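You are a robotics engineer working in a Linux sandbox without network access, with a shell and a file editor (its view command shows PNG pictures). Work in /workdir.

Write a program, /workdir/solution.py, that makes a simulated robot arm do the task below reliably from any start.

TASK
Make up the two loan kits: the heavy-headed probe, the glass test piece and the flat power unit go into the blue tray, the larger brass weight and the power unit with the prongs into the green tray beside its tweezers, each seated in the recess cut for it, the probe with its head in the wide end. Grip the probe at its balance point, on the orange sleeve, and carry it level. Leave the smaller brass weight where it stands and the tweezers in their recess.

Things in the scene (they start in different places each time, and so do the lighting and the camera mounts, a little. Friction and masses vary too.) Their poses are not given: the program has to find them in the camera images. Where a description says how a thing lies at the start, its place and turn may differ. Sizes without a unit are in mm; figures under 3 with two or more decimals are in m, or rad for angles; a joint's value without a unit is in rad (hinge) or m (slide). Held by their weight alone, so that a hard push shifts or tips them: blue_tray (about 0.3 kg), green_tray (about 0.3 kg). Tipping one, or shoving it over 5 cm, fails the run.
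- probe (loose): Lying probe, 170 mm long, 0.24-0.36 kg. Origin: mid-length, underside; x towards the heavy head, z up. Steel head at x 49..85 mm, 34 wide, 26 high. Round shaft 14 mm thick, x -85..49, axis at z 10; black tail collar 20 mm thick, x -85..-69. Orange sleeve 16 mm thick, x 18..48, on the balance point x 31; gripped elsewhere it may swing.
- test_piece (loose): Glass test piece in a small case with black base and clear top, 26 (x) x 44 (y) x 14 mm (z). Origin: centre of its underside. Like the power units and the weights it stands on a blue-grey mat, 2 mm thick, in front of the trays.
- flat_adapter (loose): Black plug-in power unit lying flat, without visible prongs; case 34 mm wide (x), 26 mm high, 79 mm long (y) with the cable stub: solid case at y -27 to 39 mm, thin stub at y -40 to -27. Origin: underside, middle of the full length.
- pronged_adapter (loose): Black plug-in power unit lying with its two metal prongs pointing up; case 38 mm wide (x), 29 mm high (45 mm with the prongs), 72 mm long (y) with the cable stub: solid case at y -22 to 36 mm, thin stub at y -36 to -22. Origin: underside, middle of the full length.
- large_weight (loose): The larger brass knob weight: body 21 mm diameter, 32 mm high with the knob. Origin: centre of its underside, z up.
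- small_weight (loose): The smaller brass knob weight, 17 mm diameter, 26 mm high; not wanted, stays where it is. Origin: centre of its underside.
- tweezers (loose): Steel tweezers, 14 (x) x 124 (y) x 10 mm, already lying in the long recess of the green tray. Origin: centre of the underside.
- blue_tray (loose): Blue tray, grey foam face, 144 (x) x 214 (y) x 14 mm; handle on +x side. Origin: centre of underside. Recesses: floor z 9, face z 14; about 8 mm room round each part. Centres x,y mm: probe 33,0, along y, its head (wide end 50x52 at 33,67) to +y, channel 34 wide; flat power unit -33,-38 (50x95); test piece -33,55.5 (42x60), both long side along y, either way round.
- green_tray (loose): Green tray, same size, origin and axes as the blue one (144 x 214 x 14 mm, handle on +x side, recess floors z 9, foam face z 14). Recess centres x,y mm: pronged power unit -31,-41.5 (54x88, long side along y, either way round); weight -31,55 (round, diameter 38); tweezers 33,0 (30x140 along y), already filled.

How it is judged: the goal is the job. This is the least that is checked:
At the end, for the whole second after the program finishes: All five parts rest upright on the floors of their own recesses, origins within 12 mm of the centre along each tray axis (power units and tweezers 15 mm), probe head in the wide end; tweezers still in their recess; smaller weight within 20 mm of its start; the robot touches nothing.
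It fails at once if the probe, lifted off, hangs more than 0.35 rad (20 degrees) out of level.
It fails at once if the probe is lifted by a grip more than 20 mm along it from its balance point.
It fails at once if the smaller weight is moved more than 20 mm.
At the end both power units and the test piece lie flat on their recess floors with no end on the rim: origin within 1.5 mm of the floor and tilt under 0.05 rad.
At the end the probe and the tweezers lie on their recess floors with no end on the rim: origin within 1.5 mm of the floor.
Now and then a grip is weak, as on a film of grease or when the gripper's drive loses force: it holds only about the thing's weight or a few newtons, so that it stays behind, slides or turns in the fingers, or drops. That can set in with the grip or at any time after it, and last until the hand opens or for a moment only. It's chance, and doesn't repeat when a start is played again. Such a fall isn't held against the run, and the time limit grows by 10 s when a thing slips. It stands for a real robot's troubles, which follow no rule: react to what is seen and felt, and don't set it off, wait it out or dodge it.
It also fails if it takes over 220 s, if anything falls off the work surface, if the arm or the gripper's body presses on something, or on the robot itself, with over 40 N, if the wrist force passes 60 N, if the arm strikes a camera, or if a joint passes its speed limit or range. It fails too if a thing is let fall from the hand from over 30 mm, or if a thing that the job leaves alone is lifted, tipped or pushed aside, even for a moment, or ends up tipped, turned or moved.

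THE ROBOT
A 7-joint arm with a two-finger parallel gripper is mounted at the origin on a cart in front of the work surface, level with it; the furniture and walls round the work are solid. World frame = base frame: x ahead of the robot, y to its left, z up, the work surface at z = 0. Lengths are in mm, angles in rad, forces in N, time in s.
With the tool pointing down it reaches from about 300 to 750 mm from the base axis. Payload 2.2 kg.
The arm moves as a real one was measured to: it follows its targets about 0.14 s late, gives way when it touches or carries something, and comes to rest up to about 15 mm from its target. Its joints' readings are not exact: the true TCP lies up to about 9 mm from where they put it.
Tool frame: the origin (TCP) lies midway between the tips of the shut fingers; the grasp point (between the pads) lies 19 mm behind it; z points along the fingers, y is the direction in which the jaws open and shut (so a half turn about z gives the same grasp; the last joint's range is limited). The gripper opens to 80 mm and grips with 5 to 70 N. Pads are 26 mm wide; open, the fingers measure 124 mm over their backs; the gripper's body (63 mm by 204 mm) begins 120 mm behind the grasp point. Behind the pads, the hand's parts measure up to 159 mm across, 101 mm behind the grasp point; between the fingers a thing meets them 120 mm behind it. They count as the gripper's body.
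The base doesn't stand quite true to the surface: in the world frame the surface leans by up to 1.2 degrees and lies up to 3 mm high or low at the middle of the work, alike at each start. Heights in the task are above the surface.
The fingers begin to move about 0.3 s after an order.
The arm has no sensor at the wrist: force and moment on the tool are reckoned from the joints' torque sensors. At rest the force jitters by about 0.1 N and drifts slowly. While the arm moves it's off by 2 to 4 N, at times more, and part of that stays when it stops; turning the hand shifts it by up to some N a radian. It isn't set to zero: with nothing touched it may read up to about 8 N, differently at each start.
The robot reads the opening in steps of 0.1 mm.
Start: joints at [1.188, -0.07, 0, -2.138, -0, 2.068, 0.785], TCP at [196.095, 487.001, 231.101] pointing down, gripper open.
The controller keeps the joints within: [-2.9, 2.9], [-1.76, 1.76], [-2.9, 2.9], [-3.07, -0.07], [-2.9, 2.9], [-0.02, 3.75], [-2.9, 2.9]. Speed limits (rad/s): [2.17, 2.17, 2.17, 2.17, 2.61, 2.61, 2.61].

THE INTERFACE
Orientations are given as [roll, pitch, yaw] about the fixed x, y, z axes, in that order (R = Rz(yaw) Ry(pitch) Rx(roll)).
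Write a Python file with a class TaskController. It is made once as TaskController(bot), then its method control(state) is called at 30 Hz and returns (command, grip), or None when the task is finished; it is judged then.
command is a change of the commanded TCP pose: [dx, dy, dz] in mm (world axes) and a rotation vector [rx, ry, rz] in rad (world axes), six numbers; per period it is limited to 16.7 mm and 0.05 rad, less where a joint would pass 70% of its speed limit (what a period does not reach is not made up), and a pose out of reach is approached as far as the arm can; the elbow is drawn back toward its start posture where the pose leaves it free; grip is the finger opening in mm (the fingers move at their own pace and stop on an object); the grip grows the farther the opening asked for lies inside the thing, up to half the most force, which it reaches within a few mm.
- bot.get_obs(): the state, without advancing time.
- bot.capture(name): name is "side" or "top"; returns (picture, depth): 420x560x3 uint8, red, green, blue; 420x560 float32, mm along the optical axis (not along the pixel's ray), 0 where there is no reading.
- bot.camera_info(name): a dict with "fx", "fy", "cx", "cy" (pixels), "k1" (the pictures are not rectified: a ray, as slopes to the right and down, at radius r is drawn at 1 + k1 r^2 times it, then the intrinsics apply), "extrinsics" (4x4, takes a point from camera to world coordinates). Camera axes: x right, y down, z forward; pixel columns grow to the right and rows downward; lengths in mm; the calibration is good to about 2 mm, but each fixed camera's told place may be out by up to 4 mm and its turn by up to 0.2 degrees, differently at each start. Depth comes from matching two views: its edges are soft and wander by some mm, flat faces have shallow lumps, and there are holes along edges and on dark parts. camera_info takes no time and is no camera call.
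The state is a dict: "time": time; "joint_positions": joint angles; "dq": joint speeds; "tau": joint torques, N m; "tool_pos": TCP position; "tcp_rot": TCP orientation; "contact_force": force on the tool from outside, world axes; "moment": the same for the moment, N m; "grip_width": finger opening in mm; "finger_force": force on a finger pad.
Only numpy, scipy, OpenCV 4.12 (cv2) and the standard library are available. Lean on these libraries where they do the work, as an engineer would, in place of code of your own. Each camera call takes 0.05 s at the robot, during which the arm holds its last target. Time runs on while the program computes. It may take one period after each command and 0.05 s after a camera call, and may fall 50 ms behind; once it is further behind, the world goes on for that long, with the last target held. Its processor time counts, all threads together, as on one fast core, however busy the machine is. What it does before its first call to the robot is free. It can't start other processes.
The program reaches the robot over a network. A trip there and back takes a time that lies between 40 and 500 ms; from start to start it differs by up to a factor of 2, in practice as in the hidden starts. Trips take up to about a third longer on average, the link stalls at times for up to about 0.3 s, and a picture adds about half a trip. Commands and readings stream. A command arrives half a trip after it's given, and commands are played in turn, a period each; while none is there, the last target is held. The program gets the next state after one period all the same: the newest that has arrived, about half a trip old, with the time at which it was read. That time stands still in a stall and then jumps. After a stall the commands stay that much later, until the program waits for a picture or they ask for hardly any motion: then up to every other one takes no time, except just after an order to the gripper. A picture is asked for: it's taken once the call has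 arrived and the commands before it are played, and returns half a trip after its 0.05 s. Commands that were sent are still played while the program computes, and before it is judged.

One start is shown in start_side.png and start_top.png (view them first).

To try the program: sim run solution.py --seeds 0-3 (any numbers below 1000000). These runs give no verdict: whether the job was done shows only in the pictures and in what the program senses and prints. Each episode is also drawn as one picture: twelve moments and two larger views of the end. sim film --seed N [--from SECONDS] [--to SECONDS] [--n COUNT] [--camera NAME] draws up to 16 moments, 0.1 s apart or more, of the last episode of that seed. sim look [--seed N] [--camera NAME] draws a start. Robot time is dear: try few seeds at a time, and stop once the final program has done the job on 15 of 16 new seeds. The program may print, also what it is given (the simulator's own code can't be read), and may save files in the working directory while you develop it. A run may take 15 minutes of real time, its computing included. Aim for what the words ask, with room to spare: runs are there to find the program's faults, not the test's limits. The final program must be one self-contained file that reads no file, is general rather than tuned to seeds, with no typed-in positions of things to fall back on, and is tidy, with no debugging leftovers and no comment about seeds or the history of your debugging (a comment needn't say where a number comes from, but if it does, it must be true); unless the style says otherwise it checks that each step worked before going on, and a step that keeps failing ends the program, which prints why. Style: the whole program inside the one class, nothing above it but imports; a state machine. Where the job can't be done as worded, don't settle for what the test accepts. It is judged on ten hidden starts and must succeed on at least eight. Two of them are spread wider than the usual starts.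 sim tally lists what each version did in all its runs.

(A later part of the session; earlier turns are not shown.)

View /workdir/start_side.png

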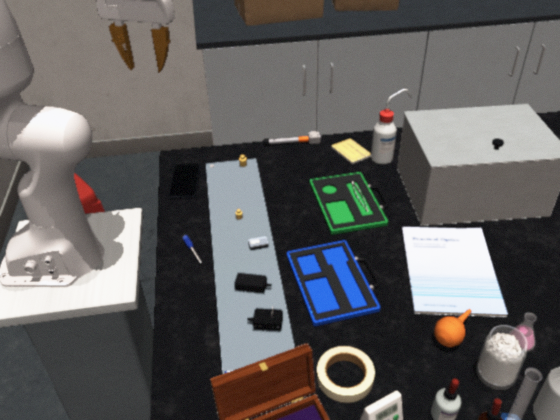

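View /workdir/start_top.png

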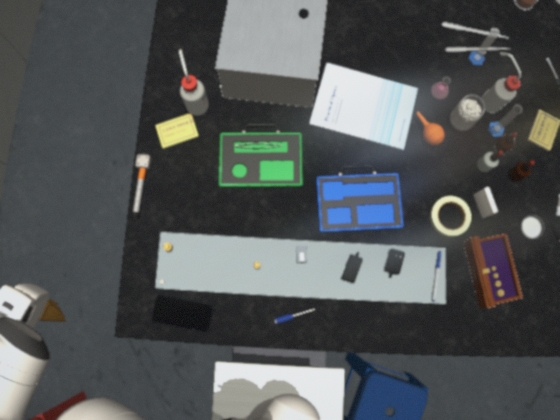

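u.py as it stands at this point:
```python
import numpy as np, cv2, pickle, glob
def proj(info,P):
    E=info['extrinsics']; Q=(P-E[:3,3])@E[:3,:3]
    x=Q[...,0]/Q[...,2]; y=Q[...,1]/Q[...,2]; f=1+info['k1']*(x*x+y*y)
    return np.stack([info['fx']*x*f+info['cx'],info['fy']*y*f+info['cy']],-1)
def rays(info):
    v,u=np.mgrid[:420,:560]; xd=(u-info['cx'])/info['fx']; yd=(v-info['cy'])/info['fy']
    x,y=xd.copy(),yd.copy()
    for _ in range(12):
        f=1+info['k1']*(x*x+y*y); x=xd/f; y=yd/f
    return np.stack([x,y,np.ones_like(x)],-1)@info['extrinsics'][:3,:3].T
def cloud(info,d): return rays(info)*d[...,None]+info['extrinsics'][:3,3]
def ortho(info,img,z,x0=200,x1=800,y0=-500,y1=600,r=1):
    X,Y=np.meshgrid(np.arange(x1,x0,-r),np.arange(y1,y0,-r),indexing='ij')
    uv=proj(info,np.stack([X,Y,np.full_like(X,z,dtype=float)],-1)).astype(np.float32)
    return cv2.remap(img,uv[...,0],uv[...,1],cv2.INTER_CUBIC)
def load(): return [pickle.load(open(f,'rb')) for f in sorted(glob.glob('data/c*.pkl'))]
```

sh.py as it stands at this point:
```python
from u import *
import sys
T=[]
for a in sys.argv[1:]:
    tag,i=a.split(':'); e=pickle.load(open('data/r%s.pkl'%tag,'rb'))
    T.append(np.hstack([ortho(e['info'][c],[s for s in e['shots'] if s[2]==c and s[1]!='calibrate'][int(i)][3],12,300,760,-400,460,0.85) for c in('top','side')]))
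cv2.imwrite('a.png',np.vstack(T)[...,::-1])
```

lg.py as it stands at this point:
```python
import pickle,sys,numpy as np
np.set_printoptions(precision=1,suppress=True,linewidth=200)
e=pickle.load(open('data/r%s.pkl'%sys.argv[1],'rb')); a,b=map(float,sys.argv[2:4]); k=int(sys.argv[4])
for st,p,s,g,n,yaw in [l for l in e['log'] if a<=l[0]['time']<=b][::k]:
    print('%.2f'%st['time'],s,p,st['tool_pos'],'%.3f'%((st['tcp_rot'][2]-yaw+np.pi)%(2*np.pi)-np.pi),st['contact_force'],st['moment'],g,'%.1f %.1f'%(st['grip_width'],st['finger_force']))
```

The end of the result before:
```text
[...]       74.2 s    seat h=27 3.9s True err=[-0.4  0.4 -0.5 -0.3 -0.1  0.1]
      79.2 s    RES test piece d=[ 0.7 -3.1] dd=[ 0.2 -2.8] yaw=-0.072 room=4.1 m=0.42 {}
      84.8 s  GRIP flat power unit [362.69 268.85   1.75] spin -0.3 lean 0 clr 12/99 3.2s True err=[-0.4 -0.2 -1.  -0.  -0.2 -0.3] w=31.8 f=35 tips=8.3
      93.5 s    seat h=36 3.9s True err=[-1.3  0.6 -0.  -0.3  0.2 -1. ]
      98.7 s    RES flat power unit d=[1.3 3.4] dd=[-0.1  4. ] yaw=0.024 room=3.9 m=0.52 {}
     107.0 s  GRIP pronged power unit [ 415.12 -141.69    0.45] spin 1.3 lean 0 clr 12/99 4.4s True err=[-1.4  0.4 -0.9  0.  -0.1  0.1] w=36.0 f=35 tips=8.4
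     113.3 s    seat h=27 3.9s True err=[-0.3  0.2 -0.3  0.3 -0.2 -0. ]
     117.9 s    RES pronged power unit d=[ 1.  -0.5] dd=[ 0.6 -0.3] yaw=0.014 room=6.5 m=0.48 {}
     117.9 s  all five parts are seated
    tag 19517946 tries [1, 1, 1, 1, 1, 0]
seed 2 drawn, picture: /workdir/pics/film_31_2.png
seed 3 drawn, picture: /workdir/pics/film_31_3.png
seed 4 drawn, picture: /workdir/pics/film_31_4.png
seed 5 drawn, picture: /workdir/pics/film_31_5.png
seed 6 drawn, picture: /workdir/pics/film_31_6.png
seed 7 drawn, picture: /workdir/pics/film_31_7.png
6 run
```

```bash
cd /workdir; cat > sh.py <<'E'
from u import *
import sys
T=[]
for a in sys.argv[1:]:
    tag,*I=a.split(':'); e=pickle.load(open('data/r%s.pkl'%tag,'rb'))
    S=[s for s in e['shots'] if s[2]=='top' and s[1]!='calibrate']
    T.append(np.hstack([ortho(e['info']['top'],S[int(i)][3],12,300,760,-400,460,1.2) for i in I]))
cv2.imwrite('a.png',np.vstack(T)[...,::-1])
E
python3 sh.py 19326802:0:1:-1 19327332:0:1:-1 19325434:0:3:-1;  sim film --seed 5 --from 16 --to 31 --n 16 --camera side
```

View /workdir/a.png

```text
picture: /workdir/pics/part_2_5.png
```

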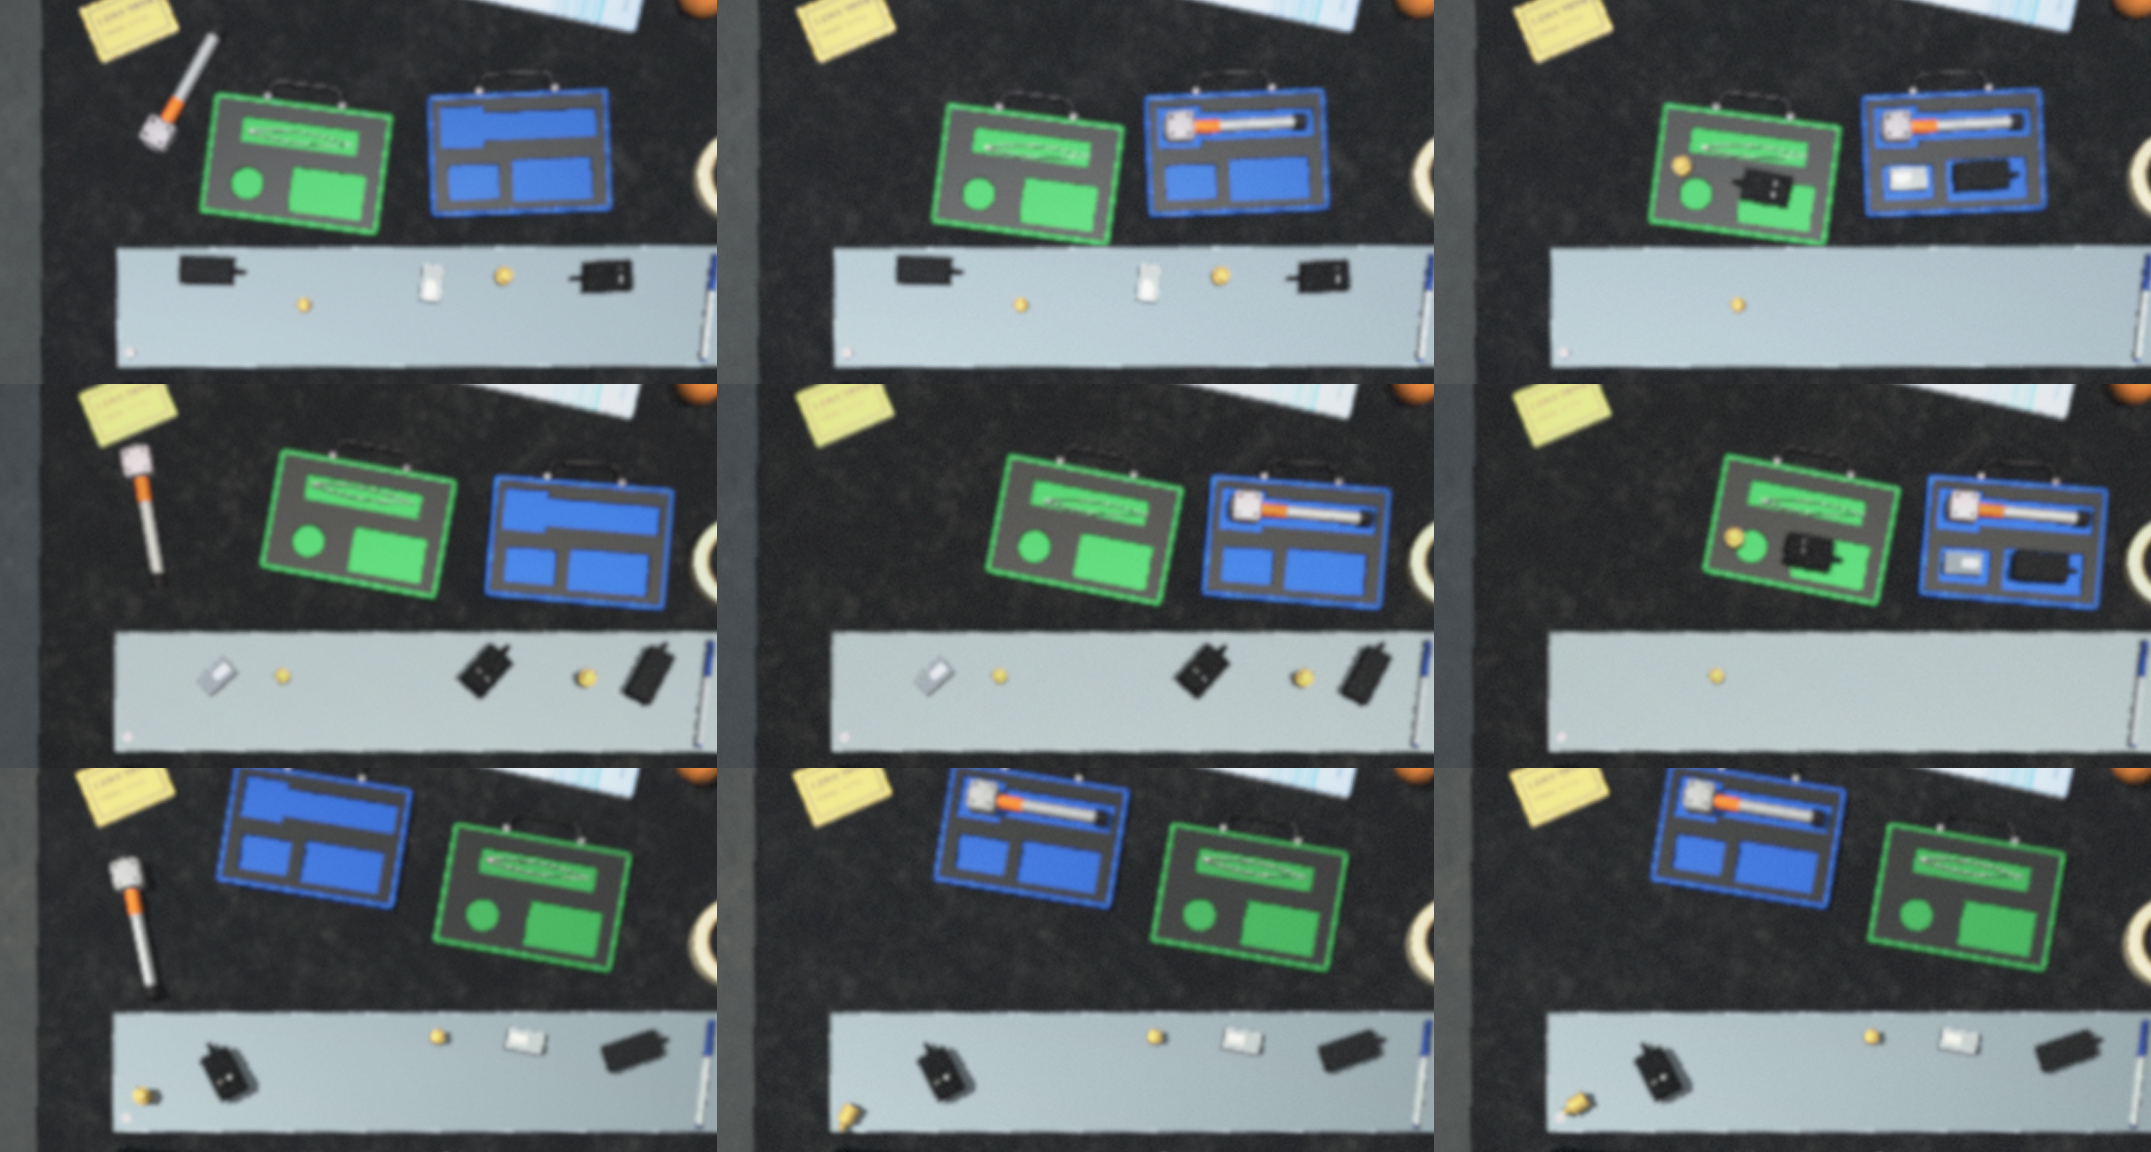

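View /workdir/pics/part_2_5.png

```bash
cd /workdir; python3 lg.py 19327332 25 30 4 | cut -c1-140; python3 lg.py 19326802 27.3 31 4| cut -c1-140
```

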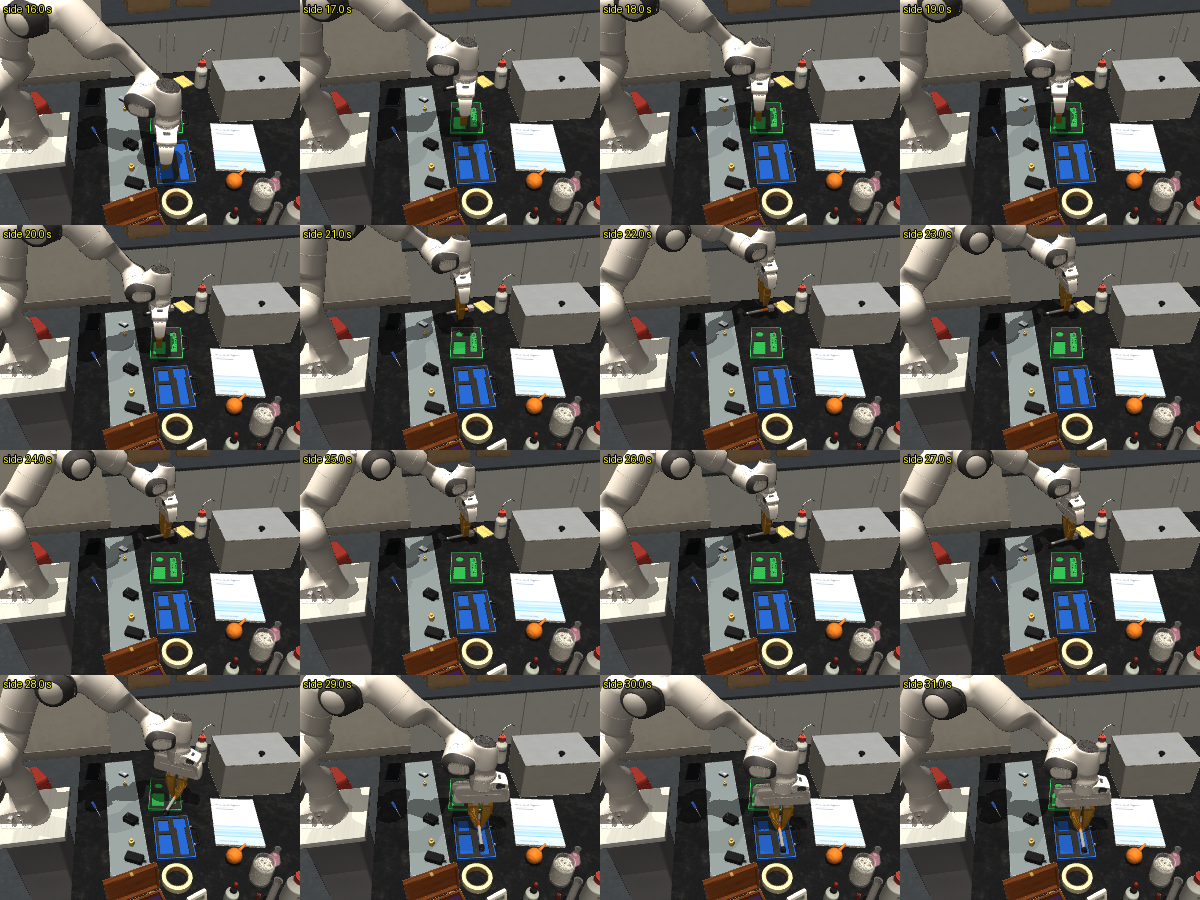

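```text
25.02 grip [644.7 289.2   4.2] [639.3 284.3   3.9] -0.006 [ 2.4 -3.8 -0.3] [-1.2 -0.8  0.2] 3 12.9 35.0
25.15 grip [644.7 289.2   4.2] [639.3 284.3   3.9] -0.006 [ 2.5 -4.1 -0.2] [-1.3 -0.9  0.1] 3 12.9 35.0
25.28 lift [644.7 289.2   6.7] [639.3 284.3   3.9] -0.006 [ 2.3 -4.2  0.1] [-1.3 -0.8  0.1] 3 12.9 35.0
25.42 lift [644.7 289.2  16.2] [639.3 284.3   3.9] -0.006 [ 1.9 -4.2  0.4] [-1.4 -0.7  0.2] 3 12.9 35.0
25.55 lift [644.7 289.2  27.3] [639.4 284.3   3.9] -0.006 [ 2.3 -4.1 -1.9] [-1.3 -0.8  0.2] 3 12.9 35.0
25.68 lift [644.7 289.2  33.6] [640.  284.3   4.4] -0.006 [ 3.1 -2.6 -3.7] [-0.7 -1.  -0.1] 3 12.9 35.0
25.82 lift [644.7 289.2  33.9] [642.  284.7   7.9] -0.006 [ 2.7 -3.4 -4.4] [-1.1 -1.   0.1] 3 12.9 35.0
25.95 lift [644.7 289.2  33.9] [644.4 285.7  14.4] -0.006 [ 5.3 -2.3 -3.2] [-0.6 -1.6 -0.4] 3 12.9 35.0
26.08 carry [644.6 288.5  33.9] [645.7 286.5  19.4] -0.007 [ 3.5 -1.9 -3.1] [-0.6 -1.1 -0.2] 3 12.9 35.0
26.22 carry [644.2 283.1  34. ] [645.7 286.7  20.5] -0.022 [ 4.2 -2.7 -3.8] [-0.9 -1.4 -0.2] 3 12.9 35.0
26.35 carry [643.4 272.3  34.2] [645.6 286.4  20.4] -0.050 [ 4.2 -2.4 -3.7] [-0.8 -1.4 -0.3] 3 12.9 35.0
26.48 carry [642.2 256.4  34.5] [646.3 284.7  20.4] -0.083 [ 3.5 -1.3 -3.8] [-0.4 -1.2 -0.3] 3 12.9 35.0
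26.62 carry [640.6 235.8  34.8] [648.3 279.5  20.3] -0.116 [ 2.5 -0.5 -4.2] [-0.3 -0.9 -0.2] 3 12.9 35.0
26.75 carry [638.7 210.8  35.3] [648.7 268.6  19.7] -0.146 [ 3.4  0.6 -3.6] [ 0.1 -1.1 -0.4] 3 12.9 35.0
26.88 carry [636.6 182.2  35.8] [648.5 251.1  19.5] -0.175 [ 2.7  0.2 -3. ] [ 0.1 -0.8 -0.3] 3 12.9 35.0
27.02 carry [634.1 150.3  36.4] [648.7 226.8  19.9] -0.202 [ 4.6 -0.3 -4.7] [-0.2 -1.7 -0.4] 3 12.9 35.0
27.15 carry [631.6 116.1  37. ] [647.9 197.9  20.5] -0.224 [ 4.   0.1 -4.1] [-0.  -1.4 -0.4] 3 12.9 35.0
27.28 carry [628.8  80.1  37.6] [645.9 166.   21.2] -0.242 [ 2.5 -1.1 -2.8] [-0.3 -0.7  0. ] 3 12.9 35.0
27.42 carry [626.   43.3  38.3] [643.  132.1  22. ] -0.254 [ 3.6 -0.5 -4.1] [-0.2 -1.3 -0.1] 3 12.9 35.0
27.55 carry [623.2   6.3  38.9] [639.5  96.4  22.8] -0.260 [ 2.4 -0.9 -4.2] [-0.3 -1.   0. ] 3 12.9 35.0
27.68 carry [620.5 -29.9  39.6] [635.7  59.5  23.7] -0.261 [ 2.5 -1.4 -3.6] [-0.4 -0.9  0.2] 3 12.9 35.0
27.82 carry [617.9 -64.7  40.2] [632.7  23.   25.1] -0.256 [ 1.  -1.5 -3.7] [-0.4 -0.4  0.4] 3 12.9 35.0
27.95 carry [615.4 -97.2  40.8] [627.9 -14.4  25.9] -0.245 [ 2.9 -0.5 -2.7] [-0.1 -0.8  0.1] 3 12.9 35.0
28.08 carry [ 613.2 -126.7   41.3] [623.6 -50.8  26.7] -0.230 [ 0.8 -1.5 -3.1] [-0.4 -0.3  0.3] 3 12.9 35.0
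28.22 carry [ 611.2 -152.6   41.8] [619.9 -84.7  27.4] -0.210 [ 2.1 -2.5 -3.2] [-0.7 -0.7  0.5] 3 12.9 35.0
28.35 carry [ 609.6 -174.4   42.2] [ 615.  -115.4   27.5] -0.186 [ 0.8 -1.1 -3.3] [-0.3 -0.3  0.2] 3 12.9 35.0
28.48 carry [ 608.3 -191.5   42.5] [ 609.4 -142.2   27.6] -0.157 [ 0.1 -1.8 -3.6] [-0.5 -0.2  0.3] 3 12.9 35.0
28.62 carry [ 607.3 -203.6   42.7] [ 605.4 -165.1   28.9] -0.126 [-0.6 -1.6 -4.3] [-0.4 -0.1  0.2] 3 12.9 35.0
28.75 carry [ 606.8 -210.4   42.8] [ 603.4 -184.    31.4] -0.091 [-0.2 -1.7 -3.5] [-0.4 -0.1  0.2] 3 12.9 35.0
28.88 seat [ 606.7 -211.9   42.4] [ 601.8 -198.1   33.9] -0.056 [-2.1 -1.7 -2.9] [-0.5  0.7  0. ] 3 12.9 35.0
29.02 seat [ 606.7 -211.9   40.7] [ 600.4 -206.9   35.8] -0.030 [-0.4 -2.2 -3.9] [-0.5 -0.1  0.3] 3 12.9 35.0
29.15 seat [ 606.7 -211.9   39. ] [ 600.  -210.5   36.6] -0.017 [-0.7 -2.  -3.7] [-0.5  0.1  0.2] 3 12.9 35.0
29.28 seat [ 606.7 -211.9   37.2] [ 600.  -210.2   35.8] -0.012 [ 0.1 -1.3 -2.7] [-0.5 -0.   0.3] 3 12.9 35.0
29.42 seat [ 606.7 -211.9   35.5] [ 599.3 -209.6   33.9] -0.011 [-1.3 -3.2 -3.4] [-1.   0.3  0.5] 3 12.9 35.0
29.55 seat [ 608.7 -212.8   33.8] [ 598.6 -209.4   32. ] -0.010 [-1.5 -3.2 -2.9] [-1.1  0.5  0.4] 3 12.9 35.0
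29.68 seat [ 612.3 -213.9   32. ] [ 598.2 -209.2   30.3] -0.010 [-1.4 -2.5 -2.3] [-0.9  0.5  0.3] 3 12.9 35.0
29.82 seat [ 614.1 -214.4   31.9] [ 598.2 -209.2   28.9] -0.007 [-2.5 -2.9 -2.1] [-1.   0.9  0.3] 3 12.9 35.0
29.95 seat [ 614.3 -214.4   31.9] [ 600.5 -209.9   27.7] -0.002 [-1.1 -3.  -2.6] [-1.   0.4  0.4] 3 12.9 35.0
27.32 grip [641.7 255.6   5. ] [636.5 250.4   5.1] -0.003 [ 0.8 -3.   0.1] [-0.1  0.1 -0. ] 3 12.8 35.0
27.46 lift [641.7 255.6   9.4] [636.5 250.4   5.1] -0.003 [ 0.7 -3.  -0. ] [-0.1  0.1 -0. ] 3 12.8 35.0
27.59 lift [641.7 255.6  20. ] [636.5 250.4   5. ] -0.003 [ 0.6 -3.   0. ] [-0.1  0.1 -0. ] 3 12.8 35.0
27.73 lift [641.7 255.6  30.6] [636.6 250.4   5.1] -0.003 [ 0.7 -3.2 -0.8] [-0.1  0.1 -0. ] 3 12.8 35.0
27.85 lift [641.7 255.6  35. ] [636.9 250.6   5.3] -0.003 [ 0.5 -3.9 -3.2] [-0.2 -0.  -0.1] 3 12.8 35.0
27.99 lift [641.7 255.6  35. ] [638.8 251.5   8.4] -0.002 [ 0.4 -3.6 -3.4] [-0.1 -0.  -0.1] 3 12.8 35.0
28.12 lift [641.7 255.6  35. ] [641.1 252.8  14.3] -0.002 [ 0.1 -2.9 -3. ] [-0.1 -0.  -0.1] 3 12.8 35.0
28.26 carry [641.6 253.6  35. ] [642.7 253.8  20.9] 0.004 [ 1.9 -3.5 -3.6] [-0.1 -0.1 -0.1] 3 12.8 35.0
28.39 carry [640.8 244.9  35.2] [642.9 254.1  22.9] 0.027 [ 1.8 -2.8 -3.2] [-0.1 -0.1 -0. ] 3 12.8 35.0
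28.52 carry [639.5 229.6  35.4] [642.7 253.9  22.9] 0.067 [ 1.8 -2.3 -3.5] [-0.  -0.1 -0. ] 3 12.8 35.0
28.65 carry [637.7 208.1  35.8] [643.3 252.2  22.9] 0.121 [ 1.4 -1.9 -2.7] [ 0.  -0.1 -0. ] 3 12.8 35.0
28.79 carry [635.5 181.4  36.2] [645.6 245.6  22.7] 0.178 [ 1.1 -0.9 -2.2] [ 0.1 -0.1 -0. ] 3 12.8 35.0
28.93 carry [632.8 150.3  36.7] [646.4 232.1  22. ] 0.228 [ 1.1 -1.3 -1.9] [ 0.1 -0.1 -0. ] 3 12.8 35.0
29.06 carry [629.9 116.   37.3] [645.7 211.6  21.7] 0.267 [ 0.9 -1.3 -2.5] [ 0.1 -0.1 -0. ] 3 12.8 35.0
29.19 carry [626.8  79.7  37.9] [644.8 184.3  22.2] 0.294 [-0.1 -2.7 -3.4] [ 0.1 -0.  -0.1] 3 12.8 35.0
29.32 carry [623.7  42.7  38.5] [642.9 151.5  23. ] 0.311 [ 0.1 -2.2 -2.8] [ 0.1 -0.1 -0.1] 3 12.8 35.0
29.46 carry [620.6   6.4  39.1] [641.2 116.9  24.5] 0.316 [ 0.8 -2.2 -2.7] [ 0.2 -0.3 -0.1] 3 12.8 35.0
29.59 carry [617.7 -27.9  39.7] [637.1  79.4  25.7] 0.313 [-0.9 -2.4 -1.3] [-0.  -0.  -0.1] 3 12.8 35.0
29.73 carry [615.1 -58.9  40.2] [631.8  40.4  26.2] 0.299 [-0.2 -3.  -3.2] [-0.  -0.1 -0. ] 3 12.8 35.0
29.86 carry [612.8 -85.7  40.7] [627.    2.7  26.9] 0.275 [ 0.7 -2.4 -2.6] [-0.  -0.1  0. ] 3 12.8 35.0
29.98 carry [ 611.  -107.1   41. ] [622.8 -30.   27.7] 0.247 [ 0.3 -2.3 -1.6] [-0.1 -0.1  0. ] 3 12.8 35.0
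30.12 carry [ 609.7 -122.5   41.3] [618.6 -63.3  28.6] 0.200 [-0.5 -3.2 -1.9] [-0.1 -0.1 -0. ] 3 12.8 35.0
30.25 carry [ 608.9 -131.2   41.4] [615.7 -88.6  29.1] 0.157 [-1.4 -4.2 -3.2] [-0.1 -0.  -0. ] 3 12.8 35.0
30.39 seat [ 608.8 -133.2   41. ] [ 612.2 -111.4   29.5] 0.101 [-1.3 -2.9 -2.8] [-0.1 -0.  -0. ] 3 12.8 35.0
30.52 seat [ 608.8 -133.2   39.3] [ 609.5 -125.7   29.5] 0.062 [-1.8 -1.7 -3.1] [-0.   0.  -0.1] 3 12.8 35.0
30.65 seat [ 608.8 -133.2   37.5] [ 607.5 -135.1   29.5] 0.035 [-1.3 -3.  -2.2] [-0.1 -0.  -0. ] 3 12.8 35.0
30.79 seat [ 608.8 -133.2   35.8] [ 606.7 -137.9   29.4] 0.023 [-1.3 -1.9 -1.6] [-0.1 -0.  -0. ] 3 12.8 35.0
30.93 seat [ 608.8 -133.2   34.1] [ 607.  -135.6   28.9] 0.020 [-0.7 -2.7 -1. ] [-0.1 -0.1 -0. ] 3 12.8 35.0
```

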